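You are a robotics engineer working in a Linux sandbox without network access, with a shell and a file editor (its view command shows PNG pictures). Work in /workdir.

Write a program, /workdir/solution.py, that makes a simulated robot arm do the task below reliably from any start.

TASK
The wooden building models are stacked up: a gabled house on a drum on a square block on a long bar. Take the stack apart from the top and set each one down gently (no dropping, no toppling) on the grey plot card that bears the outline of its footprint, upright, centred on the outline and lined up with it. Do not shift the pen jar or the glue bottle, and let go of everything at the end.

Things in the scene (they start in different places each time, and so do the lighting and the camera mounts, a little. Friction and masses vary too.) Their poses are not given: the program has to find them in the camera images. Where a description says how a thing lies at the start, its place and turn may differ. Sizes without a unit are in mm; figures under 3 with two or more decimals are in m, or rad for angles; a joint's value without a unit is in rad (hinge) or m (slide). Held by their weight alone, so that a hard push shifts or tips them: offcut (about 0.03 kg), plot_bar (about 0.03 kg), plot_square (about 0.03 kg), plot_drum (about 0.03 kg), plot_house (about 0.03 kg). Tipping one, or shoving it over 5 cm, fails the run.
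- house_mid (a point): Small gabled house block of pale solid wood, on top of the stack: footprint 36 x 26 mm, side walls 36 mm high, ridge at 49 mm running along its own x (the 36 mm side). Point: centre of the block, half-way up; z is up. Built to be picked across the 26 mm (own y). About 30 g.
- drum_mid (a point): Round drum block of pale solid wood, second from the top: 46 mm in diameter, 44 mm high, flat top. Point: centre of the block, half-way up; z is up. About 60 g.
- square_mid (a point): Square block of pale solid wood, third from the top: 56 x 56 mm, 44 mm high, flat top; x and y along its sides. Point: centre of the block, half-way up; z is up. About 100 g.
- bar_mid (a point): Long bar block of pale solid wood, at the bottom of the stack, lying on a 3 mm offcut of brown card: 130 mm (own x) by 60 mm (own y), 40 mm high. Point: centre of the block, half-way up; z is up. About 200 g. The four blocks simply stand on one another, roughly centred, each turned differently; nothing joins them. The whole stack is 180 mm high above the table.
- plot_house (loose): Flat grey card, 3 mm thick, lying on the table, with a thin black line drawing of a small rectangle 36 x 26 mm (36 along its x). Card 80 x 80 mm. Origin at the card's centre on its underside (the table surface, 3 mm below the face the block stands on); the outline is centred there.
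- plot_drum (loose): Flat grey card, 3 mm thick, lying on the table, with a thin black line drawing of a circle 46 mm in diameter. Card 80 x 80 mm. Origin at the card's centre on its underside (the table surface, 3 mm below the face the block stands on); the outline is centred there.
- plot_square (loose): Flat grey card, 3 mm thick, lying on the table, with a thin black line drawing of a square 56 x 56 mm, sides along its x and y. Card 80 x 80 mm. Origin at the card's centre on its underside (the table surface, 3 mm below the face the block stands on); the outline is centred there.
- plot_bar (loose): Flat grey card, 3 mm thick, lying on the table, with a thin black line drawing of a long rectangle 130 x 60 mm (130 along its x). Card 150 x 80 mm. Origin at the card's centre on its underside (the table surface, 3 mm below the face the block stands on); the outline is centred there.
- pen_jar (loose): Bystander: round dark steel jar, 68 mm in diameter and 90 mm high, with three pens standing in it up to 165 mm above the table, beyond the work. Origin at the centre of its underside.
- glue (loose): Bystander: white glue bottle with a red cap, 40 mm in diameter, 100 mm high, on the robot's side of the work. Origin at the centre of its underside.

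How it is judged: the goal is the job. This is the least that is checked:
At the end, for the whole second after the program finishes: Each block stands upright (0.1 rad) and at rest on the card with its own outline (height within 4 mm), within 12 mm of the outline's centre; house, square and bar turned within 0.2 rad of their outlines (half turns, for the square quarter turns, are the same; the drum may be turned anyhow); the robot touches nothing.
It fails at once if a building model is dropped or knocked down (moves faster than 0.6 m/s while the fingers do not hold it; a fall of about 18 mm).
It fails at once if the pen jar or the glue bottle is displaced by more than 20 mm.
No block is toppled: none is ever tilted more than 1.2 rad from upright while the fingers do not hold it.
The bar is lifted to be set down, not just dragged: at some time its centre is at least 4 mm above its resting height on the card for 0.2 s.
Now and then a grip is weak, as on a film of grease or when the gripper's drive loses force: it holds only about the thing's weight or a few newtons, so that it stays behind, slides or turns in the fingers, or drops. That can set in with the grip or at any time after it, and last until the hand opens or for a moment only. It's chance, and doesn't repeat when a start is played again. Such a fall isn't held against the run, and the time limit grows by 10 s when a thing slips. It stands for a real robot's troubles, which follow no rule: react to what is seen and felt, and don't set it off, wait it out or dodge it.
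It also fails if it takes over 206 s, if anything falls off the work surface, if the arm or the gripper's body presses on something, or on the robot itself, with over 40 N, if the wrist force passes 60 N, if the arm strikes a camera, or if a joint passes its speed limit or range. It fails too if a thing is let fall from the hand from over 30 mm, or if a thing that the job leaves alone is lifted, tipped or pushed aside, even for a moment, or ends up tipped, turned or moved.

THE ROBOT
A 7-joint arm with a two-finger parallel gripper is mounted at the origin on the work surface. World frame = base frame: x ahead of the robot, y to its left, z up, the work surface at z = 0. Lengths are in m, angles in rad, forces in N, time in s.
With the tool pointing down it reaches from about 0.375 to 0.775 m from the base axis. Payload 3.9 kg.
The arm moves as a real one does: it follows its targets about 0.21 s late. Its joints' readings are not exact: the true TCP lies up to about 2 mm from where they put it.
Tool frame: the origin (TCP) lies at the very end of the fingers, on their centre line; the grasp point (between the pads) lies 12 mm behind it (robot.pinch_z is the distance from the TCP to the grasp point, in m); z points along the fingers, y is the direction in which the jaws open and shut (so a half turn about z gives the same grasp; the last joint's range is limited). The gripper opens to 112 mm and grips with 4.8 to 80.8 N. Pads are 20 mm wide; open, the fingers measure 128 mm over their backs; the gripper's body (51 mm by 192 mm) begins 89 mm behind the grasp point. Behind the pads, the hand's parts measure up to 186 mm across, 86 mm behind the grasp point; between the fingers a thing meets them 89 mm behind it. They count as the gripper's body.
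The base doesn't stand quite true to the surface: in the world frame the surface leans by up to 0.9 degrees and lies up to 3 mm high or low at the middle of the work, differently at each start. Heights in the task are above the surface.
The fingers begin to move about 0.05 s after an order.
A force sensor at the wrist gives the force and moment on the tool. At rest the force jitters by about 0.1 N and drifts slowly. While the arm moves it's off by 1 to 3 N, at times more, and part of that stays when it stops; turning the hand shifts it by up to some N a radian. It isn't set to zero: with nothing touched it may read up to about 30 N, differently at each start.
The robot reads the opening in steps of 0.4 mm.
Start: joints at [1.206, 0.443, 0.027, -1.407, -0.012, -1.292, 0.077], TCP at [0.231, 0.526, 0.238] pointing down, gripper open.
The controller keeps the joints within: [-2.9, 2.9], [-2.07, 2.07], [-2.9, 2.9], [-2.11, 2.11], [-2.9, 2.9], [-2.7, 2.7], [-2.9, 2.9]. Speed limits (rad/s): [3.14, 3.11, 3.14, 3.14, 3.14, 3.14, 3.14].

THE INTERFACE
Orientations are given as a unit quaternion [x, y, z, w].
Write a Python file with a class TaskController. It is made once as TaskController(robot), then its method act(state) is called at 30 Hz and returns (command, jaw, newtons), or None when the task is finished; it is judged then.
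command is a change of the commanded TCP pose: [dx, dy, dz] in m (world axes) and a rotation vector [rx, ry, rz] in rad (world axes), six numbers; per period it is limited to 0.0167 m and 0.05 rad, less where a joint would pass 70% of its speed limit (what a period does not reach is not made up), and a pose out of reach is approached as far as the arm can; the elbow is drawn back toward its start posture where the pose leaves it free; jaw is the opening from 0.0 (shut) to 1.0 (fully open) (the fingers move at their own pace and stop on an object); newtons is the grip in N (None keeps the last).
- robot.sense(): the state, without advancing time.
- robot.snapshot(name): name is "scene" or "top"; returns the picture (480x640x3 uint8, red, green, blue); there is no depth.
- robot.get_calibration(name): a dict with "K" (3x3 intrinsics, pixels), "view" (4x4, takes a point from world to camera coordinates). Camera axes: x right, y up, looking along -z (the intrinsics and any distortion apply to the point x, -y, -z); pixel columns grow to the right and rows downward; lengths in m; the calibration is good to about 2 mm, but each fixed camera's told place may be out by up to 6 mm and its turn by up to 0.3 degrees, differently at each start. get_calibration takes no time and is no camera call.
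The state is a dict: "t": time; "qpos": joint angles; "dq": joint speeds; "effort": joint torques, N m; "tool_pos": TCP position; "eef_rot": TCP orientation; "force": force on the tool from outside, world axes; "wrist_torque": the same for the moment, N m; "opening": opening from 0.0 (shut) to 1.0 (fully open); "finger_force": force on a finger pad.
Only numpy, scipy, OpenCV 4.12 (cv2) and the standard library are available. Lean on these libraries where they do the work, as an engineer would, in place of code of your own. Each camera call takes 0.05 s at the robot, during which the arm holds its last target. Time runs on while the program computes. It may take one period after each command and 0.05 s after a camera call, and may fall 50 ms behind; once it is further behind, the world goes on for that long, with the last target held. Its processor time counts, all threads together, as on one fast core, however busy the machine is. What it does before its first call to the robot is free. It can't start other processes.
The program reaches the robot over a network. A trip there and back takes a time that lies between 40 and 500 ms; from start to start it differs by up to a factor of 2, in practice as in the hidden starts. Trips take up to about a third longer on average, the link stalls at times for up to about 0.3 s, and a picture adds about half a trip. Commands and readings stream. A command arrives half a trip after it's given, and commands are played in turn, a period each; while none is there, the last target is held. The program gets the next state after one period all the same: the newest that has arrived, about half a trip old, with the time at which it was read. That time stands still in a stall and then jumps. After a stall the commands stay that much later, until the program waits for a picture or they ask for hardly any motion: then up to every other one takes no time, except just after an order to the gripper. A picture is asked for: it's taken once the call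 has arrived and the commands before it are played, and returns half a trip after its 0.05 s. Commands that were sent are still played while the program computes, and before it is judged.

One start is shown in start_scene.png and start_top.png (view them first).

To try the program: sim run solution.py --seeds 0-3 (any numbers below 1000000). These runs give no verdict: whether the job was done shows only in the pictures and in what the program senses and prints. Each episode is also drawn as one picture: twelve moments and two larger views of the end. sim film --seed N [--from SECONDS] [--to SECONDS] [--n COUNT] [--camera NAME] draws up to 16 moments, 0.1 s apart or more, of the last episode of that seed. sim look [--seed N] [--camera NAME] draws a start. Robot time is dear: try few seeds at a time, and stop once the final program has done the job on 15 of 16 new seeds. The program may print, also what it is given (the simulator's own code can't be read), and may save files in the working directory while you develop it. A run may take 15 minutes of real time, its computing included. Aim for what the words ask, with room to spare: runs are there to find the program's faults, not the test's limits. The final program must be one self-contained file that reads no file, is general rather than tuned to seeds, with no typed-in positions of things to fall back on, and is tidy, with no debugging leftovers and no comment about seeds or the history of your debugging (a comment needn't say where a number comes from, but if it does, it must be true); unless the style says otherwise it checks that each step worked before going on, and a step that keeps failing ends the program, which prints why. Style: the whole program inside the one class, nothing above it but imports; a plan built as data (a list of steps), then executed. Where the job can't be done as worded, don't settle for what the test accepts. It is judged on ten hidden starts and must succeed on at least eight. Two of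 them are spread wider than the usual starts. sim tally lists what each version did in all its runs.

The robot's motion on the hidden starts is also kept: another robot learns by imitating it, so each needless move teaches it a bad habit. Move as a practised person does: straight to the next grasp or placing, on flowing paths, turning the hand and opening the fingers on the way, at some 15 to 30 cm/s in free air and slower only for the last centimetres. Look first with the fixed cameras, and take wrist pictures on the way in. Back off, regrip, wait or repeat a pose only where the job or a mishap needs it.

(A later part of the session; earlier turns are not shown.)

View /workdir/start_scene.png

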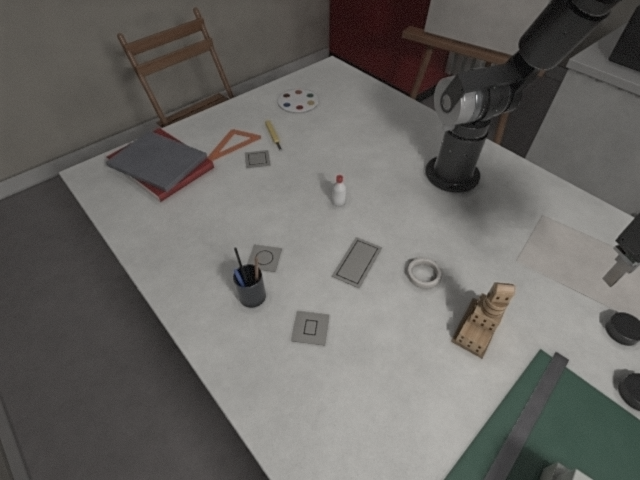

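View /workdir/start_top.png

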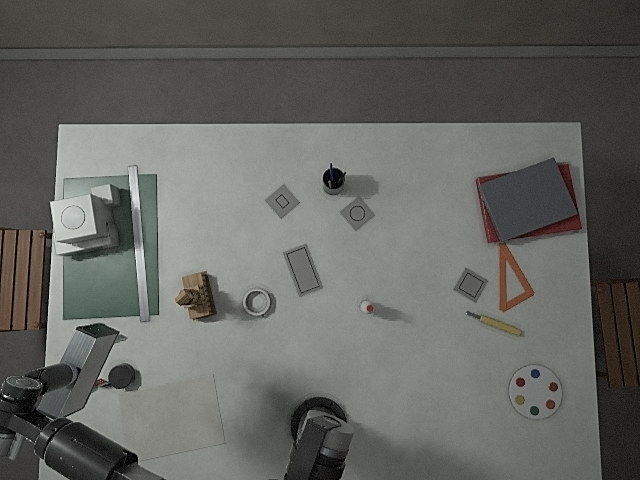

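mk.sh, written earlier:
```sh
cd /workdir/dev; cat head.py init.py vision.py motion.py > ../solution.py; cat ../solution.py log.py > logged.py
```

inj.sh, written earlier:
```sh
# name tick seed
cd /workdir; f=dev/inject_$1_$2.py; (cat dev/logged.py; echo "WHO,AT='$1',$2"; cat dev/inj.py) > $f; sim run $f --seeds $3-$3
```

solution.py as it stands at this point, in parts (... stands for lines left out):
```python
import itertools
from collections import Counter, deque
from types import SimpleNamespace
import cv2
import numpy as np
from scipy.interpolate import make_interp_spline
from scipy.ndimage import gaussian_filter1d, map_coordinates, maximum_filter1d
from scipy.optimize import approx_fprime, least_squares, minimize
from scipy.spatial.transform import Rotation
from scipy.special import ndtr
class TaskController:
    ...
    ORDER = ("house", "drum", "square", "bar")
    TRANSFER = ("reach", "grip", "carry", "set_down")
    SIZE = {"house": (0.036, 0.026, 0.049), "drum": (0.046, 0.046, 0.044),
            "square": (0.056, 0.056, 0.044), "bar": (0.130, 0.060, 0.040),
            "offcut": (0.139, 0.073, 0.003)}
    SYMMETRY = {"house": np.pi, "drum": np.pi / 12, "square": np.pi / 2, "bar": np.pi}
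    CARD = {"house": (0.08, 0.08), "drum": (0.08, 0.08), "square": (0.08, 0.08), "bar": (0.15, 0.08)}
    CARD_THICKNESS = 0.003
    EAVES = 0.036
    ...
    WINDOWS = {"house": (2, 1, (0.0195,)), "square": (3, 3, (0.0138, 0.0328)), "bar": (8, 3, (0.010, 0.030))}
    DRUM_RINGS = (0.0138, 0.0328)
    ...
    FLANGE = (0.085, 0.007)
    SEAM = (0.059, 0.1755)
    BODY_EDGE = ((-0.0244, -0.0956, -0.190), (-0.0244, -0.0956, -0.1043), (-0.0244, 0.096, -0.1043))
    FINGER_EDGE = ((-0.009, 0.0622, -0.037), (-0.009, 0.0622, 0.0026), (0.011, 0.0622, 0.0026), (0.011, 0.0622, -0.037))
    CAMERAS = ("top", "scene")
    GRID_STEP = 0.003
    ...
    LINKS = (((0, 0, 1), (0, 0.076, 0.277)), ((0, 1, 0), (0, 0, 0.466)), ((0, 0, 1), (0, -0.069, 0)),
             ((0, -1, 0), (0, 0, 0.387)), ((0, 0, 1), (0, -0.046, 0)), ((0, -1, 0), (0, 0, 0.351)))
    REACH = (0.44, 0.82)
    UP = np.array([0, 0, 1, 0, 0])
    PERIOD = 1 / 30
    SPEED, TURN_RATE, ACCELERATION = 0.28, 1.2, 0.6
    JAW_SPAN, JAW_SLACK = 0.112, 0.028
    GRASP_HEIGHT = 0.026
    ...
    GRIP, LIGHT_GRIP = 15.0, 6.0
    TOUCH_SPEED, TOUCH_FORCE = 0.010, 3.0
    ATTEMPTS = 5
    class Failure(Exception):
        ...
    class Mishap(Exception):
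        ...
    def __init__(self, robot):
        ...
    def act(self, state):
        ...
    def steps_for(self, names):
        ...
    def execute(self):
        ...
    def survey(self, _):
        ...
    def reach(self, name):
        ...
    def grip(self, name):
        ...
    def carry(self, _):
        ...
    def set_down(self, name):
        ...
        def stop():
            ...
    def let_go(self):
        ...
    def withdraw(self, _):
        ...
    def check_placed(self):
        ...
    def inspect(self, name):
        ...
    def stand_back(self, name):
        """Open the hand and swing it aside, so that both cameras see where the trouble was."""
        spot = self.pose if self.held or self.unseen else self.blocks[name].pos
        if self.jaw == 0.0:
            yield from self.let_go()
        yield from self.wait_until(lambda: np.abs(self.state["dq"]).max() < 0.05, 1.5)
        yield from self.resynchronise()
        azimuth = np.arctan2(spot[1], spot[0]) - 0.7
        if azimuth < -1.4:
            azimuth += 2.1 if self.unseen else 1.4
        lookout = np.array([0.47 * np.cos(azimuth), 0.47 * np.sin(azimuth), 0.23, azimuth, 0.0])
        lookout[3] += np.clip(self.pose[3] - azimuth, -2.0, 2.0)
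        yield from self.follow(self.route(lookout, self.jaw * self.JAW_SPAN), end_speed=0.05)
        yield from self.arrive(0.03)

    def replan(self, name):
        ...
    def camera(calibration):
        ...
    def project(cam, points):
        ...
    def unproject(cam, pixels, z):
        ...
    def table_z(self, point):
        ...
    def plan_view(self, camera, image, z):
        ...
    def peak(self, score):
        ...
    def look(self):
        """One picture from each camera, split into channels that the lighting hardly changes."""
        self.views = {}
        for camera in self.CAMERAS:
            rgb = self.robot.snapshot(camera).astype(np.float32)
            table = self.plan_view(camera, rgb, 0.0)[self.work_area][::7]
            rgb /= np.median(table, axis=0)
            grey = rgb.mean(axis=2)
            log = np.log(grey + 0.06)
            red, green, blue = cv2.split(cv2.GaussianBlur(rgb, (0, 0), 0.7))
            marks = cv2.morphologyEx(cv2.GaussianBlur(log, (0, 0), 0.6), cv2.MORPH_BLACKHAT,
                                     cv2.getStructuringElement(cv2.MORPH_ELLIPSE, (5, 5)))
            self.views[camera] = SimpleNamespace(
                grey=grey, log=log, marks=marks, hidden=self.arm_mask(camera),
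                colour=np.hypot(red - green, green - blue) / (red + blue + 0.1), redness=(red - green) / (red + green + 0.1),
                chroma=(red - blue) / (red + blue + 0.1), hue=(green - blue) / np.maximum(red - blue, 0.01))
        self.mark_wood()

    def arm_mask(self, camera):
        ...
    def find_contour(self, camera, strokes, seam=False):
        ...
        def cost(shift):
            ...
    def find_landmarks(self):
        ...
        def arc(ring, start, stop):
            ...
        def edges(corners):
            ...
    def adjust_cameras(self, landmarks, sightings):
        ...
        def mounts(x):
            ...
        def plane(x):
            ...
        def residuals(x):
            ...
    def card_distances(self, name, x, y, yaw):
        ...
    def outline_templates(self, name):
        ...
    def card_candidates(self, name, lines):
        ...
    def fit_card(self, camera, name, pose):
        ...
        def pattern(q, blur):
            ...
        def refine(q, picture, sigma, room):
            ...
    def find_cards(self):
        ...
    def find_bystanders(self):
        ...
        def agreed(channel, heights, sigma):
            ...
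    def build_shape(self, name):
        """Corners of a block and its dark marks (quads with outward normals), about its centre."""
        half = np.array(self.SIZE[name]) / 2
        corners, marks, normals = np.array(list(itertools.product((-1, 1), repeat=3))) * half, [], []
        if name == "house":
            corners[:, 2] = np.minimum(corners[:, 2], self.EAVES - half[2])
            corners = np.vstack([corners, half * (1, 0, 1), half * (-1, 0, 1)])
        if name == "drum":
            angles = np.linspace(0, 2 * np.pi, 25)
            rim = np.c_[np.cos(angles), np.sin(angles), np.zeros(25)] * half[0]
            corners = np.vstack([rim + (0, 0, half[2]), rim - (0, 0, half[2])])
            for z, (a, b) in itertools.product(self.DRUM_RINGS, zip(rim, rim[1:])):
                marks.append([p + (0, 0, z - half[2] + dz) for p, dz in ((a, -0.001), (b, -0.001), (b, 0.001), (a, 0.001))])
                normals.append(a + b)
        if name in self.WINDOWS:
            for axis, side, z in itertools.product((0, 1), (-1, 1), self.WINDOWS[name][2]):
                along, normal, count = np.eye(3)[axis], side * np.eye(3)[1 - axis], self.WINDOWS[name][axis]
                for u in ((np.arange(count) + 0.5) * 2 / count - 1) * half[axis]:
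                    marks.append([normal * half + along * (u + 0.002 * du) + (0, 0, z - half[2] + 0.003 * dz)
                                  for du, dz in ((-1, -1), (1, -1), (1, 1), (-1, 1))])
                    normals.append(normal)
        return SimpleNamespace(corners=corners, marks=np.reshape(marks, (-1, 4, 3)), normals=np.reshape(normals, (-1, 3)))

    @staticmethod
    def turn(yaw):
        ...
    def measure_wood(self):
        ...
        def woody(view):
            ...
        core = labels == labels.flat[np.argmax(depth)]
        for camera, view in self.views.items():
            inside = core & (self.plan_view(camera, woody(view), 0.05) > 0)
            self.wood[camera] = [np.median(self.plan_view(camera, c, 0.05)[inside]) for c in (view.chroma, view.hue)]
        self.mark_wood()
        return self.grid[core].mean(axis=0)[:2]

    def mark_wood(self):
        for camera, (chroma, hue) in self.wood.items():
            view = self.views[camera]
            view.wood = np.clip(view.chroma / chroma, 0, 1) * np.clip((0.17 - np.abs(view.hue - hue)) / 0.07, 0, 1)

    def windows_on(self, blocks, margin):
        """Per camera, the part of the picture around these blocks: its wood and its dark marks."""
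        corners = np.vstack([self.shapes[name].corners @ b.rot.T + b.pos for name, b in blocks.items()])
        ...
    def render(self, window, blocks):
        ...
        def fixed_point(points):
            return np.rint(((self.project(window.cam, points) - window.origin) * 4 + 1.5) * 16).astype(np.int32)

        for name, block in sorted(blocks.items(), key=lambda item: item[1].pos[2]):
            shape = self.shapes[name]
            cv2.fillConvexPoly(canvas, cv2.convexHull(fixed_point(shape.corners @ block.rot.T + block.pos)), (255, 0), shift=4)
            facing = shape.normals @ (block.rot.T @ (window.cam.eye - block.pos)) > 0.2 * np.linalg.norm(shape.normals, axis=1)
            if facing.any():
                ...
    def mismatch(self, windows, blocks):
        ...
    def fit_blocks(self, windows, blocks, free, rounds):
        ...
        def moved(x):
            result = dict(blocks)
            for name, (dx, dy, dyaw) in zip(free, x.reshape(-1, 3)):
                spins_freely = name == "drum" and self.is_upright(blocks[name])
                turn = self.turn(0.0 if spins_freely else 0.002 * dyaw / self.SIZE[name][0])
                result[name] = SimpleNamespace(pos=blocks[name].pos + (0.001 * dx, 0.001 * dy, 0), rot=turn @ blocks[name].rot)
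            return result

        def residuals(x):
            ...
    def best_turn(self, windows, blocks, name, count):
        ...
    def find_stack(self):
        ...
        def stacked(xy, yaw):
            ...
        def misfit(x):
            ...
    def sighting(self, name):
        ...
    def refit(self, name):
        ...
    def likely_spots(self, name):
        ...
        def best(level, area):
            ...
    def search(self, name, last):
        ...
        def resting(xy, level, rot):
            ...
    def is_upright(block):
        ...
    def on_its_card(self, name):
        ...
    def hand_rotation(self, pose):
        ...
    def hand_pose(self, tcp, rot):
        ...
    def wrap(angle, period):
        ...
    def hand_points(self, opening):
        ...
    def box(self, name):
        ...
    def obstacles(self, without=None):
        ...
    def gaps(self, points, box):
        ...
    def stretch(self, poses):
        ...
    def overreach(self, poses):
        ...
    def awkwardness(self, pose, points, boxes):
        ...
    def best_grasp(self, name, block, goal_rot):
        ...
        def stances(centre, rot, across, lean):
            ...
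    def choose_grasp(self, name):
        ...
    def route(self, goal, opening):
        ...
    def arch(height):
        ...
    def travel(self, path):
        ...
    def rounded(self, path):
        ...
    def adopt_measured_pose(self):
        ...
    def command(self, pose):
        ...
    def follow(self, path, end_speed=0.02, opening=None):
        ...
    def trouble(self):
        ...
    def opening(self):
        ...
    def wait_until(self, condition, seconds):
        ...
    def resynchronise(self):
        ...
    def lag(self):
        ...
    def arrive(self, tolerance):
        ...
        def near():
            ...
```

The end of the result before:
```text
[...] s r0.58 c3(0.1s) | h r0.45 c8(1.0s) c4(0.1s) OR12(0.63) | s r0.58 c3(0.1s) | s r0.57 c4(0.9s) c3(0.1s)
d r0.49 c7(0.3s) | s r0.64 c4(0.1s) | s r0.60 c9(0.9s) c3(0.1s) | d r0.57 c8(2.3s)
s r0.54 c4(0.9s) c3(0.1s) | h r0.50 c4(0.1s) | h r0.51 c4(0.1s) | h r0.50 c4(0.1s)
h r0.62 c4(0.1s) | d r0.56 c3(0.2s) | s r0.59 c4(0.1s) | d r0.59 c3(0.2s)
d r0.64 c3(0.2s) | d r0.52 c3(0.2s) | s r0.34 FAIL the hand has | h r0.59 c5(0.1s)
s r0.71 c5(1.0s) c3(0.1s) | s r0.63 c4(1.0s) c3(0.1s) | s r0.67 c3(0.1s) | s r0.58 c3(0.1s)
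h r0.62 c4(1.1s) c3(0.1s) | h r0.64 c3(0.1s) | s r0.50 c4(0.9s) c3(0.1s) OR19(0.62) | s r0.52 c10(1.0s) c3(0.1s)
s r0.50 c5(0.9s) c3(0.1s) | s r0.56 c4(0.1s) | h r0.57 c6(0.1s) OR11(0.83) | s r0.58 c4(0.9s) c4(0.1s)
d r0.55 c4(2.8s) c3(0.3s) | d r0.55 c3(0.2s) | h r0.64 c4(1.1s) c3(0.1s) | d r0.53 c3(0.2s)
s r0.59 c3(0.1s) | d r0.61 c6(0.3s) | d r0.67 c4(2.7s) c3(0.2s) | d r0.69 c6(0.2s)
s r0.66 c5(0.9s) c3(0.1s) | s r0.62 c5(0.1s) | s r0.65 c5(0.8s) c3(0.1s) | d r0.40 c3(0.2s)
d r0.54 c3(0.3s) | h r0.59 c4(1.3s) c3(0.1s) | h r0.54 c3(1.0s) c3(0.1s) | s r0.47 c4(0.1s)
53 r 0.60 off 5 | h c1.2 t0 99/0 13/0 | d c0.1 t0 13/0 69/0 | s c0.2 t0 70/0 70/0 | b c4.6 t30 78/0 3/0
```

```bash
cd /workdir/dev; python3 - <<'E'
t=open('init.py').read()
t=t.replace('''        spot = self.pose if self.held or self.unseen else self.blocks[name].pos
        if self.jaw == 0.0:''','''        if self.held and not (yield from self.wait_until(lambda: self.opening() < 0.003, 1.2)):
            # The block has only shifted in the fingers: it must be put down before they open.
            self.grasp.width = self.opening()
            self.plan[:0] = [("carry", name), ("set_down", name), ("stand_back", name)]
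            return
        while not self.held and self.trouble():
            yield self.command(self.pose + 0.005 * self.UP)
        spot = self.pose if self.held or self.unseen else self.blocks[name].pos
        if self.jaw == 0.0:''')
open('init.py','w').write(t)
E
sh mk.sh; mv ../logs/* ../old/; (sh inj.sh drum 27 5 > /tmp/o1 & sh inj.sh house 19 9 > /tmp/o2 ; wait); cat /tmp/o[1-2]; awk 'length>120{print FILENAME": "FNR": "length}' head.py init.py vision.py motion.py; cat ../solution.py
```

```text
seed 5: ran (61.24 s, 1.67 s of it while the program computed)
  peaks (forces smoothed over 0.04 s; joint_speed as a share of its limit): {'wrist_N': 12.23, 'joint_speed': 0.46}
  printed:
      seen house [0.7 0.4] -0.01 True touch 1 2.6
    15.6 s, carry: the drum slipped from the fingers.
      found True drum [563. 360.  27.] z axis [0.99 0.16 0.  ] x [ 0.  0. -1.]
    drum cost 4.7 [0.57 0.36 0.02 0.17 0.  ] [0.5  0.17 0.01 1.21 0.  ]
    drum cost 2.7 [ 0.5   0.16  0.02  1.21 -0.84] [0.5  0.17 0.02 1.3  0.73]
      seen drum [ 1.1 -0.7] -0.00 True touch 1 1.2 1 2.5
      seen square [0.5 0. ] -0.01 True touch 1 -0.1
      seen bar [-0.6 -0.9] 0.01 True touch 1 1.2
    All four blocks were seen standing on their outlines.
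    log 219753_11045
seed 5 drawn, picture: /workdir/pics/film_90_5.png
1 run
seed 9: ran (54.71 s, 2.09 s of it while the program computed)
  peaks (forces smoothed over 0.04 s; joint_speed as a share of its limit): {'wrist_N': 24.79, 'joint_speed': 0.68}
  printed:
    7.1 s, carry: the house slipped from the fingers.
      found True house [560. 302.  17.] z axis [0.98 0.2  0.  ] x [ 0.  0. -1.]
    house cost 12.6 [0.56 0.3  0.01 0.2  0.  ] [ 0.45  0.44  0.01 -0.85  0.  ]
    house cost 12.3 [0.44 0.45 0.02 2.29 0.94] [ 0.44  0.44  0.02  0.67 -0.63]
      seen house [ 2.  -0.5] 0.02 True touch 1 2.6 1 1.5
      seen drum [ 1.3 -0.5] 0.00 True touch 1 -5.6
      seen square [-1. -1.] -0.02 True touch 1 0.6
      seen bar [ 1.8 -0.3] -0.01 True touch 1 2.0
    All four blocks were seen standing on their outlines.
    log 219754_11041
seed 9 drawn, picture: /workdir/pics/film_89_9.png
1 run
vision.py: 45: 125
vision.py: 245: 124
vision.py: 254: 122
vision.py: 314: 127
vision.py: 315: 127
vision.py: 335: 127
vision.py: 431: 131
motion.py: 19: 122
motion.py: 56: 121
motion.py: 98: 130
motion.py: 146: 122
import itertools
from collections import Counter, deque
from types import SimpleNamespace

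import cv2
import numpy as np
from scipy.interpolate import make_interp_spline
from scipy.ndimage import gaussian_filter1d, map_coordinates, maximum_filter1d
from scipy.optimize import approx_fprime, least_squares, minimize
from scipy.spatial.transform import Rotation
from scipy.special import ndtr


class TaskController:
    """Takes the stack of building models apart and sets each one on its plot card."""

    ORDER = ("house", "drum", "square", "bar")
    TRANSFER = ("reach", "grip", "carry", "set_down")
    SIZE = {"house": (0.036, 0.026, 0.049), "drum": (0.046, 0.046, 0.044),
            "square": (0.056, 0.056, 0.044), "bar": (0.130, 0.060, 0.040),
            "offcut": (0.139, 0.073, 0.003)}
    SYMMETRY = {"house": np.pi, "drum": np.pi / 12, "square": np.pi / 2, "bar": np.pi}
    CARD = {"house": (0.08, 0.08), "drum": (0.08, 0.08), "square": (0.08, 0.08), "bar": (0.15, 0.08)}
    CARD_THICKNESS = 0.003
    EAVES = 0.036
    # Dark marks on the walls: windows along own x, along own y, and the heights of their rows.
    WINDOWS = {"house": (2, 1, (0.0195,)), "square": (3, 3, (0.0138, 0.0328)), "bar": (8, 3, (0.010, 0.030))}
    DRUM_RINGS = (0.0138, 0.0328)
    # Landmarks on the robot that tie the cameras to its frame, measured in its pictures: two rings
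    # of the base (radius, height), and edges of the hand's body and of one open finger (tool frame).
    FLANGE = (0.085, 0.007)
    SEAM = (0.059, 0.1755)
    BODY_EDGE = ((-0.0244, -0.0956, -0.190), (-0.0244, -0.0956, -0.1043), (-0.0244, 0.096, -0.1043))
    FINGER_EDGE = ((-0.009, 0.0622, -0.037), (-0.009, 0.0622, 0.0026), (0.011, 0.0622, 0.0026), (0.011, 0.0622, -0.037))
    CAMERAS = ("top", "scene")
    GRID_STEP = 0.003

    # The arm's first six joints: (axis, offset to the next), and the usable shoulder-to-wrist distance.
    LINKS = (((0, 0, 1), (0, 0.076, 0.277)), ((0, 1, 0), (0, 0, 0.466)), ((0, 0, 1), (0, -0.069, 0)),
             ((0, -1, 0), (0, 0, 0.387)), ((0, 0, 1), (0, -0.046, 0)), ((0, -1, 0), (0, 0, 0.351)))
    REACH = (0.44, 0.82)
    UP = np.array([0, 0, 1, 0, 0])
    PERIOD = 1 / 30
    SPEED, TURN_RATE, ACCELERATION = 0.28, 1.2, 0.6
    JAW_SPAN, JAW_SLACK = 0.112, 0.028
    GRASP_HEIGHT = 0.026
    # The light grip lets a block slide in the fingers before it can be pressed hard onto its card.
    GRIP, LIGHT_GRIP = 15.0, 6.0
    TOUCH_SPEED, TOUCH_FORCE = 0.010, 3.0
    ATTEMPTS = 5

    class Failure(Exception):
        """The job cannot go on; the message says why."""

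    class Mishap(Exception):
        """A step went wrong in a way that another try can mend."""

    def __init__(self, robot):
        cv2.setNumThreads(1)
        self.robot = robot
        x, y = np.mgrid[0.1:0.96:self.GRID_STEP, -0.69:0.69:self.GRID_STEP]
        self.grid = np.dstack([x, y, np.zeros_like(x)])
        self.work_area = (np.hypot(x, y) > 0.28) & (np.hypot(x, y) < 0.82)
        self.shapes = {name: self.build_shape(name) for name in self.SIZE}
        self.templates = {name: self.outline_templates(name) for name in self.ORDER}
        self.told = {camera: self.camera(robot.get_calibration(camera)) for camera in self.CAMERAS}
        self.cams = self.told
        self.wood, self.blocks, self.unseen = {}, {}, []
        self.placed, self.confirmed = set(), set()
        self.jaw, self.newtons, self.held = 1.0, self.GRIP, None
        self.forces = deque(maxlen=25)
        self.plan = [("survey", None)] + self.steps_for(self.ORDER)
        self.commands = self.execute()

    def act(self, state):
        self.state = state
        self.forces.append(state["force"][2])
        return next(self.commands, None)

    # ------------------------------------------------------------------ the plan

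    def steps_for(self, names):
        moves = [(action, name) for name in names for action in self.TRANSFER]
        return moves + [("withdraw", name) for name in names[-1:]] + [("inspect", name) for name in self.ORDER]

    def execute(self):
        """Carry out the plan step by step; after a mishap, look afresh and plan the rest again."""
        self.adopt_measured_pose()
        mishaps = Counter()
        try:
            while self.plan:
                action, name = self.plan.pop(0)
                try:
                    yield from getattr(self, action)(name) or ()
                except self.Mishap as mishap:
                    print(f"{self.state['t']:.1f} s, {action}: {mishap}.")
                    mishaps[name] += 1
                    if mishaps[name] >= self.ATTEMPTS:
                        raise self.Failure(f"it keeps going wrong with the {name}") from mishap
                    self.plan = [("stand_back", name), ("replan", name)]
            print("All four blocks were seen standing on their outlines.")
        except self.Failure as failure:
            print(f"Stopped: {failure}.")

    def survey(self, _):
        self.look()
        self.find_cards()
        self.find_bystanders()
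        self.find_stack()

    def reach(self, name):
        self.grasp = self.choose_grasp(name)
        opening = self.grasp.width + self.JAW_SLACK
        yield from self.follow(self.route(self.grasp.pick, opening), opening=opening)
        yield from self.arrive(0.010)

    def grip(self, name):
        """Close on the block, afresh if the hold is feeble; earlier placings are checked while the fingers move."""
        for attempt in range(self.ATTEMPTS):
            self.jaw, self.newtons = 0.0, self.GRIP
            # The servos go on creeping after a descent and would press the gripped block onto its support.
            yield self.command(self.grasp.pick + 0.0012 * self.UP)
            if attempt == 0 and self.placed - self.confirmed:
                self.check_placed()
            yield from self.wait_until(lambda: self.opening() < self.grasp.width + 0.002, 1.5)
            firm = yield from self.wait_until(lambda: self.state["finger_force"] > 0.7 * self.GRIP, 0.4)
            if abs(self.opening() - self.grasp.width) > 0.004:
                raise self.Mishap(f"the fingers did not close squarely on the {name}")
            if firm:
                self.held = name
                yield from self.resynchronise()
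                return
            print(f"{self.state['t']:.1f} s, grip: the hold on the {name} is feeble.")
            yield from self.let_go()
        raise self.Failure("the gripper stays weak")

    def carry(self, _):
        path = self.route(self.grasp.place + 0.005 * self.UP, self.grasp.width)
        yield from self.follow(path, end_speed=self.TOUCH_SPEED)

    def set_down(self, name):
        """Creep down until the card is felt. A slippery hold may hide the touch, so the cameras have the last word."""
        level, free = self.grasp.place[2], np.median(self.forces)
        self.newtons = self.LIGHT_GRIP

        def stop():
            pressing = self.state["force"][2] - free > self.TOUCH_FORCE
            return (pressing and self.state["tool_pos"][2] < level + 0.008) or self.trouble()

        while not stop() and self.pose[2] > level - 0.008:
            yield self.command(self.pose - self.TOUCH_SPEED * self.PERIOD * self.UP)
        yield from self.wait_until(stop, 0.6)
        if self.trouble():
            raise self.Mishap(self.trouble())
        yield from self.let_go()
        self.blocks[name] = self.grasp.result
        if self.is_upright(self.blocks[name]):
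            self.placed.add(name)
        else:
            self.plan[:0] = [(action, name) for action in self.TRANSFER]

    def let_go(self):
        wider = max(self.opening(), self.grasp.width) + 0.002
        self.jaw, self.held = min(wider + self.JAW_SLACK - 0.002, self.JAW_SPAN) / self.JAW_SPAN, None
        if not (yield from self.wait_until(lambda: self.opening() > wider, 2.0)):
            raise self.Failure("the fingers do not open")

    def withdraw(self, _):
        yield from self.follow(np.linspace(self.pose, self.pose + 0.10 * self.UP, 50), end_speed=0.05)
        yield from self.arrive(0.03)
        self.check_placed()

    def check_placed(self):
        """Confirm those of the blocks set down that can be seen to stand right."""
        self.look()
        for name in sorted(self.placed):
            seen = self.sighting(name)
            if seen is False:
                self.confirmed.discard(name)
            if seen is not None and name not in self.confirmed:
                self.refit(name)
                if self.sighting(name) and self.on_its_card(name):
                    self.confirmed.add(name)

    def inspect(self, name):
        if name not in self.confirmed:
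            raise self.Mishap(f"the {name} is not seen to stand on its outline")

    def stand_back(self, name):
        """Open the hand and swing it aside, so that both cameras see where the trouble was."""
        if self.held and not (yield from self.wait_until(lambda: self.opening() < 0.003, 1.2)):
            # The block has only shifted in the fingers: it must be put down before they open.
            self.grasp.width = self.opening()
            self.plan[:0] = [("carry", name), ("set_down", name), ("stand_back", name)]
            return
        while not self.held and self.trouble():
            yield self.command(self.pose + 0.005 * self.UP)
        spot = self.pose if self.held or self.unseen else self.blocks[name].pos
        if self.jaw == 0.0:
            yield from self.let_go()
        yield from self.wait_until(lambda: np.abs(self.state["dq"]).max() < 0.05, 1.5)
        yield from self.resynchronise()
        azimuth = np.arctan2(spot[1], spot[0]) - 0.7
        if azimuth < -1.4:
            azimuth += 2.1 if self.unseen else 1.4
        lookout = np.array([0.47 * np.cos(azimuth), 0.47 * np.sin(azimuth), 0.23, azimuth, 0.0])
        lookout[3] += np.clip(self.pose[3] - azimuth, -2.0, 2.0)
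        yield from self.follow(self.route(lookout, self.jaw * self.JAW_SPAN), end_speed=0.05)
        yield from self.arrive(0.03)

    def replan(self, name):
        """Find the troubled block and any other that has gone from its place, then plan what is left to do."""
        self.look()
        known = self.blocks
        lost = [other for other in self.ORDER[::-1] if other == name or self.sighting(other) is False]
        self.blocks = {other: block for other, block in known.items() if other not in lost}
        self.unseen = [other for other in lost if not self.search(other, known[other])]
        if self.unseen:
            self.blocks = known
            raise self.Mishap(f"the {self.unseen[0]} is not to be seen")
        self.confirmed -= set(lost)
        for other in self.ORDER[::-1]:
            if other not in self.confirmed and self.sighting(other):
                self.refit(other)
        self.placed = {other for other in self.ORDER if self.on_its_card(other)}
        self.confirmed |= {other for other in self.placed if self.sighting(other)}
        left = sorted(set(self.ORDER) - self.placed, key=lambda other: (other not in lost, -self.blocks[other].pos[2]))
        self.plan = self.steps_for(left)

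    # ------------------------------------------------------------------ cameras

    @staticmethod
    def camera(calibration):
        view = np.asarray(calibration["view"], float)
        return SimpleNamespace(K=np.asarray(calibration["K"], float), R=np.diag([1, -1, -1]) @ view[:3, :3],
                               eye=-view[:3, :3].T @ view[:3, 3])

    @staticmethod
    def project(cam, points):
        rays = (points - cam.eye) @ (cam.K @ cam.R).T
        return rays[..., :2] / rays[..., 2:]

    @staticmethod
    def unproject(cam, pixels, z):
        rays = np.insert(np.asarray(pixels, float), 2, 1.0, axis=-1) @ np.linalg.inv(cam.K @ cam.R).T
        return cam.eye + rays * (z - cam.eye[2]) / rays[..., 2:]

    def table_z(self, point):
        return self.plane[0] + self.plane[1] * point[0] + self.plane[2] * point[1]

    def plan_view(self, camera, image, z):
        """The image resampled onto the work-area grid at height z."""
        pixels = self.project(self.cams[camera], self.grid + (0, 0, z)).astype(np.float32)
        return cv2.remap(image, pixels, None, cv2.INTER_LINEAR)

    def peak(self, score):
        """Grid point with the highest score."""
        return self.grid.reshape(-1, 3)[np.argmax(score), :2]

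    def look(self):
        """One picture from each camera, split into channels that the lighting hardly changes."""
        self.views = {}
        for camera in self.CAMERAS:
            rgb = self.robot.snapshot(camera).astype(np.float32)
            table = self.plan_view(camera, rgb, 0.0)[self.work_area][::7]
            rgb /= np.median(table, axis=0)
            grey = rgb.mean(axis=2)
            log = np.log(grey + 0.06)
            red, green, blue = cv2.split(cv2.GaussianBlur(rgb, (0, 0), 0.7))
            marks = cv2.morphologyEx(cv2.GaussianBlur(log, (0, 0), 0.6), cv2.MORPH_BLACKHAT,
                                     cv2.getStructuringElement(cv2.MORPH_ELLIPSE, (5, 5)))
            self.views[camera] = SimpleNamespace(
< truncated lines 314-691 >
...ame] / 2), *self.likely_spots(name)]
        options = []
        for xy, level in spots:
            blocks = resting(xy, level, last.rot)
            windows = self.windows_on({name: blocks[name]}, 25 if name == "bar" else 14)
            cost, blocks = self.best_turn(windows, blocks, name, 6 if name == "bar" else 2)
            gain = np.sum(self.mismatch(windows, self.blocks) ** 2) / 2 - cost
            options.append((gain, blocks[name].pos[:2], level, windows))
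        gain, xy, level, windows = max(options, key=lambda option: option[0])
        sides = Rotation.from_rotvec(np.pi / 2 * np.array([(0, 0, 0), (0, 1, 0), (1, 0, 0)])).as_matrix()
        fits = [self.best_turn(windows, resting(xy, level, rot), name, 10) for rot in sides[:3 if name in ("house", "bar") else 2]]
        fits = [self.fit_blocks(windows, blocks, [name], 8) for _, blocks in fits]
        self.blocks = min(fits, key=lambda fit: fit[0])[1]
        return gain > 8 and self.sighting(name)

    @staticmethod
    def is_upright(block):
        return block.rot[2, 2] > 0.9

    def on_its_card(self, name):
        block, card = self.blocks[name], self.cards[name]
        offset = block.pos - card.pos - (0, 0, self.SIZE[name][2] / 2)
        turn = self.wrap(np.arctan2(block.rot[1, 0], block.rot[0, 0]) - card.yaw, self.SYMMETRY[name])
        return self.is_upright(block) and np.linalg.norm(offset) < 0.008 and abs(turn) < 0.15

    # ------------------------------------------------------------------ grasps and routes
    # A hand pose is (x, y, z, yaw, tilt): the jaws stay level, and the hand may lean about their axis.

    def hand_rotation(self, pose):
        c, s = np.cos(pose[4]), np.sin(pose[4])
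        return self.turn(pose[3]) @ np.array([[c, 0, s], [0, -1, 0], [s, 0, -c]])

    def hand_pose(self, tcp, rot):
        yaw = np.arctan2(rot[0, 1], -rot[1, 1])
        azimuth = np.arctan2(tcp[1], tcp[0])
        return np.r_[tcp, azimuth + self.wrap(yaw - azimuth, 2 * np.pi), np.arctan2(rot[2, 0], -rot[2, 2])]

    @staticmethod
    def wrap(angle, period):
        return (angle + period / 2) % period - period / 2

    def hand_points(self, opening):
        """Points over the fingers, the body and the wrist, in the tool frame."""
        fingers = itertools.product((-0.01, 0.01), np.outer((-1, 1), (opening / 2, opening / 2 + 0.008)).flat, (0, -0.04))
        body = itertools.product((-0.026, 0, 0.026), np.linspace(-0.096, 0.096, 9), (-0.097, -0.145, -0.195))
        wrist = itertools.product((-0.05, 0.05), (-0.03, 0.03), (-0.23,))
        return np.array([*fingers, *body, *wrist])

    def box(self, name):
        """A block as an upright rounded box: (centre, yaw, half sides, rounding, top)."""
        block = self.blocks[name]
        level_axis = block.rot[:, np.argmin(np.abs(block.rot[2]))]
        yaw = np.arctan2(level_axis[1], level_axis[0])
        half = np.abs(self.shapes[name].corners @ block.rot.T @ self.turn(yaw)).max(axis=0)
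        rounding = half[0] if name == "drum" and self.is_upright(block) else 0.0
        return block.pos[:2], yaw, half[:2] - rounding, rounding, block.pos[2] + half[2]

    def obstacles(self, without=None):
        return [(self.jar, 0.0, (0, 0), 0.042, self.table_z(self.jar) + 0.168),
                (self.glue, 0.0, (0, 0), 0.022, self.table_z(self.glue) + 0.101),
                *(self.box(name) for name in self.blocks if name != without)]

    def gaps(self, points, box):
        """Sideways and upward gaps from an obstacle to points."""
        centre, yaw, half, rounding, top = box
        local = np.abs((points[..., :2] - centre) @ self.turn(yaw)[:2, :2]) - half
        return np.linalg.norm(np.maximum(local, 0), axis=-1) - rounding, points[..., 2] - top

    def stretch(self, poses):
        """Shoulder-to-wrist distance at each of these poses."""
        yaw, tilt = poses[:, 3], poses[:, 4]
        pointing = np.c_[np.cos(yaw) * np.sin(tilt), np.sin(yaw) * np.sin(tilt), -np.cos(tilt)]
        shoulder_height, hand_length = self.LINKS[0][1][2], self.LINKS[-1][1][2]
        return np.linalg.norm(poses[:, :3] - hand_length * pointing - (0, 0, shoulder_height), axis=1)

    def overreach(self, poses):
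        stretch = self.stretch(poses)
        return max(self.REACH[0] - stretch.min(), stretch.max() - self.REACH[1], 0.0)

    def awkwardness(self, pose, points, boxes):
        """Cost of working at a pose: for lean, a wrist pulled straight or wound far, poor reach, and things close by."""
        cloud = points @ self.hand_rotation(pose).T + pose[:3]
        clearance = min(np.maximum(*self.gaps(cloud, box)).min() for box in boxes)
        wound = abs(pose[3] - np.arctan2(pose[1], pose[0]))
        outward_lean = pose[4] * np.cos(wound)
        return (1.5 * abs(pose[4]) + 5 * max(outward_lean - 0.6, 0)
                + 0.15 * wound + 30 * max(wound + 0.3 * abs(pose[4]) - 2.6, 0)
                + 800 * self.overreach(pose + np.outer((0, 0.08), self.UP))
                + 150 * max(0.014 - clearance, 0) + 600 * max(0.005 - clearance, 0))

    def best_grasp(self, name, block, goal_rot):
        """The grasp that is easiest at both ends for bringing a block to its card, turned as goal_rot."""
        size, boxes = np.array(self.SIZE[name]), self.obstacles(without=name)
        rest = self.cards[name].pos + (0, 0, np.abs(goal_rot[2]) @ size / 2)
        upright = self.is_upright(block)
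        pinch = np.array([0, 0, self.GRASP_HEIGHT - size[2] / 2])
        if not upright:
            pinch += block.rot[2] * max(0.022 - np.abs(block.rot[2]) @ size / 2, 0)

        def stances(centre, rot, across, lean):
            points = self.hand_points(size[across] + self.JAW_SLACK)
            for turn in np.arange(0, 2 * np.pi - 1e-6, self.SYMMETRY[name]):
                hand = rot @ self.hand_rotation((0, 0, 0, turn + (1 - across) * np.pi / 2, lean))
                if abs(hand[2, 1]) < 0.05 and hand[2, 2] < -0.55:
                    pose = self.hand_pose(centre + rot @ pinch + self.robot.pinch_z * hand[:, 2], hand)
                    yield self.awkwardness(pose, points, boxes), pose

        best = SimpleNamespace(cost=np.inf)
        axes = (1, 0) if name == "house" and not upright else (1,)
        for lean, across in itertools.product(np.radians(sorted(range(-132, 133, 6), key=abs)), axes):
            if upright and best.cost < 3 * abs(lean):
                break
            picks = list(stances(block.pos, block.rot, across, lean))
            places = list(stances(rest, goal_rot, across, lean)) if picks else []
            for (pick_cost, pick), (place_cost, place) in itertools.product(picks, places):
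                cost = pick_cost + place_cost + 0.4 * (abs(pick[3] - self.pose[3]) + abs(place[3] - pick[3]))
                if cost < best.cost:
                    cost += 200 * max(self.stretch(np.linspace(pick, place, 9)).max() - self.REACH[1], 0)
                if cost < best.cost:
                    hand = self.hand_rotation(pick)
                    carried = self.hand_rotation(place) @ hand.T
                    best = SimpleNamespace(
                        cost=cost, width=size[across], pick=pick, place=np.r_[rest + carried @ (pick[:3] - block.pos), place[3:]],
                        result=SimpleNamespace(pos=rest, rot=carried @ block.rot),
                        load=(self.shapes[name].corners @ block.rot.T + block.pos - pick[:3]) @ hand)
        return best

    def choose_grasp(self, name):
        """A fallen block is taken with the hand leaning one way and stood up by leaning it the other.

        If it lies the wrong way round for that, it is first laid on its card the right way round.
        """
        block, standing = self.blocks[name], self.turn(self.cards[name].yaw)
        grasp = self.best_grasp(name, block, standing)
        if grasp.cost > 8 and not self.is_upright(block):
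            for spin in np.arange(6) * np.pi / 3:
                first = self.best_grasp(name, block, self.turn(spin) @ block.rot)
                if first.cost < grasp.cost:
                    first.cost += self.best_grasp(name, first.result, standing).cost
                    grasp = min(grasp, first, key=lambda option: option.cost)
        if grasp.cost > 20:
            raise self.Failure(f"the hand has no safe way to bring the {name} upright to its card")
        return grasp

    def route(self, goal, opening):
        """A rounded path of poses: straight up, over or round whatever is in the way, and straight down."""
        start, boxes, points = self.pose, self.obstacles(without=self.held), self.hand_points(opening)
        if self.held:
            load = self.grasp.load
            points = np.vstack([points, load, (load[:, None] + load[::max(len(load) // 8, 1)]).reshape(-1, 3) / 2])
        s = np.linspace(0, 1, 41)
        line = start + np.outer(s, goal - start)
        eased = np.clip((s - 0.03) / 0.87, 0, 1)
        line[:, 3:] = start[3:] + np.outer(eased, goal[3:] - start[3:])
        offsets = np.array([points @ self.hand_rotation(pose).T for pose in line])
        headroom = 0.045 if self.held else 0.03
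        chord = goal[:2] - start[:2]
        routes = []
        for bulge in (0, 0.08, -0.08, 0.16, -0.16, 0.25, -0.25, 0.35, -0.35):
            poses = line.copy()
            poses[:, :2] += np.outer(4 * s * (1 - s) * bulge, (-chord[1], chord[0]))
            poses[:, 2] = 0
            cloud = offsets + poses[:, None, :3]
            height = self.table_z(poses.T) + 0.045 - offsets[..., 2].min(axis=1)
            for box in boxes:
                side, up = self.gaps(cloud, box)
                height = np.maximum(height, np.where(side < 0.025, headroom - up, 0).max(axis=1))
            height[[0, -1]] = np.maximum(height[[0, -1]], (start[2], goal[2]))
            poses[:, 2] = self.arch(maximum_filter1d(height, 3))
            path = np.vstack([start, poses, goal])
            routes.append((np.linalg.norm(np.diff(path[:, :3], axis=0), axis=1).sum() + 50 * self.overreach(poses), path))
        path = min(routes, key=lambda route: route[0])[1]
        if self.stretch(path).max() > self.REACH[1] + 0.03:
            raise self.Failure("the way on would pull the arm straight")
        return self.rounded(path)

    @staticmethod
    def arch(height):
        """The lowest profile without dips that stays above the given heights."""
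        index = np.arange(len(height))
        corners = np.vstack([np.c_[index, height], (0, -1), (index[-1], -1)]).astype(np.float32)
        hull = np.sort(cv2.convexHull(corners, returnPoints=False).ravel())[:-2]
        return np.interp(index, hull, height[hull])

    def travel(self, path):
        """Length of each segment, with turning, and the slower leaning, counted as the distance covered meanwhile."""
        steps = np.diff(path, axis=0)
        turning = np.hypot(steps[:, 3], 3 * steps[:, 4]) * self.SPEED / self.TURN_RATE
        return np.maximum(np.linalg.norm(steps[:, :3], axis=1), turning) + 1e-9

    def rounded(self, path):
        along = np.r_[0, np.cumsum(self.travel(path))]
        even = make_interp_spline(along, path, k=1)(np.linspace(0, along[-1], int(along[-1] / 0.002) + 2))
        padded = np.pad(even, ((40, 40), (0, 0)), mode="reflect", reflect_type="odd")
        return gaussian_filter1d(padded, 7, axis=0)[40:-40]

    # ------------------------------------------------------------------ motion

    def adopt_measured_pose(self):
        self.rot = Rotation.from_quat(self.state["eef_rot"]).as_matrix()
        self.pose = self.hand_pose(self.state["tool_pos"], self.rot)

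    def command(self, pose):
        """The order that takes the commanded pose on to this one."""
        rot = self.hand_rotation(pose)
        change = np.r_[pose[:3] - self.pose[:3], Rotation.from_matrix(rot @ self.rot.T).as_rotvec()]
        self.pose, self.rot = np.array(pose), rot
        return change, self.jaw, self.newtons

    def follow(self, path, end_speed=0.02, opening=None):
        """Run along a path at speed, easing off in bends and toward the ends; brake if something goes wrong."""
        steps = self.travel(path)
        along = np.r_[0, np.cumsum(steps)]
        bend = np.linalg.norm(np.gradient(np.gradient(path[:, :3], along, axis=0), along, axis=0), axis=1)
        limit = np.minimum(self.SPEED, np.sqrt(0.9 / (bend + 1e-6)))
        limit = np.minimum(limit, end_speed + 4.0 * (along[-1] - along))
        limit[0] = 0.02
        speed = np.sqrt(np.min(limit ** 2 + 2 * self.ACCELERATION * np.abs(along[:, None] - along), axis=1))
        times = np.r_[0, np.cumsum(2 * steps / (speed[1:] + speed[:-1]))]
        pose_at = make_interp_spline(times, path, k=1)
        for time in np.linspace(0, times[-1], int(times[-1] / self.PERIOD) + 2)[1:]:
            trouble = self.trouble()
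            if trouble:
                for later in time + self.PERIOD * np.cumsum(np.linspace(1, 0, 7)) - self.PERIOD:
                    yield self.command(pose_at(min(later, times[-1])))
                raise self.Mishap(trouble)
            if opening is not None and time > 0.3 * times[-1]:
                self.jaw = opening / self.JAW_SPAN
            yield self.command(pose_at(time))

    def trouble(self):
        if self.held and self.opening() < self.grasp.width - 0.004:
            return f"the {self.held} slipped from the fingers"
        if not self.held and self.state["force"][2] - np.median(self.forces) > 15:
            return "the hand ran into something"
        return None

    def opening(self):
        return self.state["opening"] * self.JAW_SPAN

    def wait_until(self, condition, seconds):
        """Hold still until the condition is met; gives whether it was."""
        for _ in range(int(seconds / self.PERIOD)):
            if condition():
                return True
            yield self.command(self.pose)
        return False

    def resynchronise(self):
        """The arm does not make up for steps it had to cut short: once it is still, take over where it really is."""
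        yield from self.wait_until(lambda: self.lag() < 0.0025, 0.8)
        if self.lag() >= 0.0025:
            self.adopt_measured_pose()

    def lag(self):
        return np.linalg.norm(self.state["tool_pos"] - self.pose[:3])

    def arrive(self, tolerance):
        """Wait for the lagging arm to close in on the commanded pose, and make up any shortfall."""
        goal = self.pose

        def near():
            error = self.state["tool_pos"] - goal[:3]
            return np.hypot(*error[:2]) < 0.003 and abs(error[2]) < tolerance

        for _ in range(3):
            yield from self.wait_until(lambda: near() or self.trouble(), 1.5)
            if self.trouble():
                raise self.Mishap(self.trouble())
            if near():
                return
            self.adopt_measured_pose()
            yield from self.follow(np.linspace(self.pose, goal, 20))
        raise self.Mishap("the arm does not reach its target")
```

```bash
cd /workdir/dev; python3 - <<'E'
def rep(f,*pairs):
    t=open(f).read()
    for a,b in pairs:
        assert a in t,a
        t=t.replace(a,b)
    open(f,'w').write(t)
rep('vision.py',
("""                colour=np.hypot(red - green, green - blue) / (red + blue + 0.1), redness=(red - green) / (red + green + 0.1),
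""","""                colour=np.hypot(red - green, green - blue) / (red + blue + 0.1),
                redness=(red - green) / (red + green + 0.1),
"""),
("""                marks.append([p + (0, 0, z - half[2] + dz) for p, dz in ((a, -0.001), (b, -0.001), (b, 0.001), (a, 0.001))])
""","""                marks.append([point + (0, 0, z - half[2] + 0.001 * dz)
                              for point, dz in ((a, -1), (b, -1), (b, 1), (a, 1))])
"""),
("""        return SimpleNamespace(corners=corners, marks=np.reshape(marks, (-1, 4, 3)), normals=np.reshape(normals, (-1, 3)))
""","""        return SimpleNamespace(corners=corners, marks=np.reshape(marks, (-1, 4, 3)),
                               normals=np.reshape(normals, (-1, 3)))
"""),
("normals.append(a + b)","normals.append((a + b) / np.linalg.norm(a + b))"),
("""            cv2.fillConvexPoly(canvas, cv2.convexHull(fixed_point(shape.corners @ block.rot.T + block.pos)), (255, 0), shift=4)
            facing = shape.normals @ (block.rot.T @ (window.cam.eye - block.pos)) > 0.2 * np.linalg.norm(shape.normals, axis=1)
""","""            hull = cv2.convexHull(fixed_point(shape.corners @ block.rot.T + block.pos))
            cv2.fillConvexPoly(canvas, hull, (255, 0), shift=4)
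            facing = shape.normals @ (block.rot.T @ (window.cam.eye - block.pos)) > 0.2
"""),
("""                result[name] = SimpleNamespace(pos=blocks[name].pos + (0.001 * dx, 0.001 * dy, 0), rot=turn @ blocks[name].rot)
""","""                result[name] = SimpleNamespace(pos=blocks[name].pos + (0.001 * dx, 0.001 * dy, 0),
                                               rot=turn @ blocks[name].rot)
"""),
("""        fits = [self.best_turn(windows, resting(xy, level, rot), name, 10) for rot in sides[:3 if name in ("house", "bar") else 2]]
""","""        distinct = 3 if name in ("house", "bar") else 2
        fits = [self.best_turn(windows, resting(xy, level, rot), name, 10) for rot in sides[:distinct]]
"""),
("    def mark_wood(self):\n",'    def mark_wood(self):\n        """Give each view a channel for how much of each pixel is wood."""\n'),
)
rep('motion.py',
("""        fingers = itertools.product((-0.01, 0.01), np.outer((-1, 1), (opening / 2, opening / 2 + 0.008)).flat, (0, -0.04))
""","""        faces = np.outer((-1, 1), (opening / 2, opening / 2 + 0.008)).flat
        fingers = itertools.product((-0.01, 0.01), faces, (0, -0.04))
"""),
("Cost of working at a pose: for lean, a wrist pulled straight or wound far, poor reach, and things close by.","Cost of working at a pose: lean, a wrist pulled straight or wound far, poor reach, things close by."),
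("""                        cost=cost, width=size[across], pick=pick, place=np.r_[rest + carried @ (pick[:3] - block.pos), place[3:]],
""","""                        cost=cost, width=size[across], pick=pick,
                        place=np.r_[rest + carried @ (pick[:3] - block.pos), place[3:]],
"""),
("""            routes.append((np.linalg.norm(np.diff(path[:, :3], axis=0), axis=1).sum() + 50 * self.overreach(poses), path))
""","""            length = np.linalg.norm(np.diff(path[:, :3], axis=0), axis=1).sum()
            routes.append((length + 50 * self.overreach(poses), path))
"""),
("""            points = np.vstack([points, load, (load[:, None] + load[::max(len(load) // 8, 1)]).reshape(-1, 3) / 2])
""","""            midpoints = (load[:, None] + load[::max(len(load) // 8, 1)]).reshape(-1, 3) / 2
            points = np.vstack([points, load, midpoints])
"""),
("Length of each segment, with turning, and the slower leaning, counted as the distance covered meanwhile.","Length of each segment; turning and leaning count as the distance that could be covered meanwhile."),
)
rep('init.py',
("""        wider = max(self.opening(), self.grasp.width) + 0.002
        self.jaw, self.held = min(wider + self.JAW_SLACK - 0.002, self.JAW_SPAN) / self.JAW_SPAN, None
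        if not (yield from self.wait_until(lambda: self.opening() > wider, 2.0)):""","""        width = max(self.opening(), self.grasp.width)
        self.jaw, self.held = min((width + self.JAW_SLACK) / self.JAW_SPAN, 1.0), None
        if not (yield from self.wait_until(lambda: self.opening() > width + 0.002, 2.0)):"""))
E
sh mk.sh; awk 'length>120' ../solution.py; python3 t10.py | grep -c FAIL; cd ..; sim run solution.py --seeds 1000-1007
```

```text
0
seed 1000: ran (40.97 s, 0.78 s of it while the program computed)
  peaks (forces smoothed over 0.04 s; joint_speed as a share of its limit): {'wrist_N': 12.17, 'joint_speed': 0.43}
  printed:
    All four blocks were seen standing on their outlines.
seed 1001: ran (36.99 s, 0.81 s of it while the program computed)
  peaks (forces smoothed over 0.04 s; joint_speed as a share of its limit): {'wrist_N': 12.54, 'joint_speed': 0.44}
  printed:
    14.2 s, grip: the hold on the drum is feeble.
    All four blocks were seen standing on their outlines.
seed 1002: ran (35.76 s, 0.83 s of it while the program computed)
  peaks (forces smoothed over 0.04 s; joint_speed as a share of its limit): {'wrist_N': 17.61, 'joint_speed': 0.35}
  printed:
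    All four blocks were seen standing on their outlines.
seed 1003: ran (34.83 s, 0.7 s of it while the program computed)
  peaks (forces smoothed over 0.04 s; joint_speed as a share of its limit): {'wrist_N': 17.15, 'joint_speed': 0.42}
  printed:
    All four blocks were seen standing on their outlines.
seed 1004: ran (37.23 s, 0.66 s of it while the program computed)
  peaks (forces smoothed over 0.04 s; joint_speed as a share of its limit): {'wrist_N': 13.18, 'joint_speed': 0.3}
  printed:
    All four blocks were seen standing on their outlines.
seed 1005: ran (33.39 s, 0.92 s of it while the program computed)
  peaks (forces smoothed over 0.04 s; joint_speed as a share of its limit): {'wrist_N': 10.98, 'joint_speed': 0.45}
  printed:
    All four blocks were seen standing on their outlines.
seed 1006: ran (38.01 s, 0.67 s of it while the program computed)
  peaks (forces smoothed over 0.04 s; joint_speed as a share of its limit): {'wrist_N': 13.12, 'joint_speed': 0.29}
  printed:
    All four blocks were seen standing on their outlines.
seed 1007: ran (41.72 s, 0.95 s of it while the program computed)
  peaks (forces smoothed over 0.04 s; joint_speed as a share of its limit): {'wrist_N': 12.76, 'joint_speed': 0.31}
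  printed:
    16.8 s, grip: the hold on the drum is feeble.
    All four blocks were seen standing on their outlines.
seed 1000 drawn, picture: /workdir/pics/film_98_1000.png
seed 1001 drawn, picture: /workdir/pics/film_98_1001.png
seed 1002 drawn, picture: /workdir/pics/film_98_1002.png
seed 1003 drawn, picture: /workdir/pics/film_98_1003.png
seed 1004 drawn, picture: /workdir/pics/film_98_1004.png
seed 1005 drawn, picture: /workdir/pics/film_98_1005.png
seed 1006 drawn, picture: /workdir/pics/film_98_1006.png
seed 1007 drawn, picture: /workdir/pics/film_98_1007.png
8 run
```

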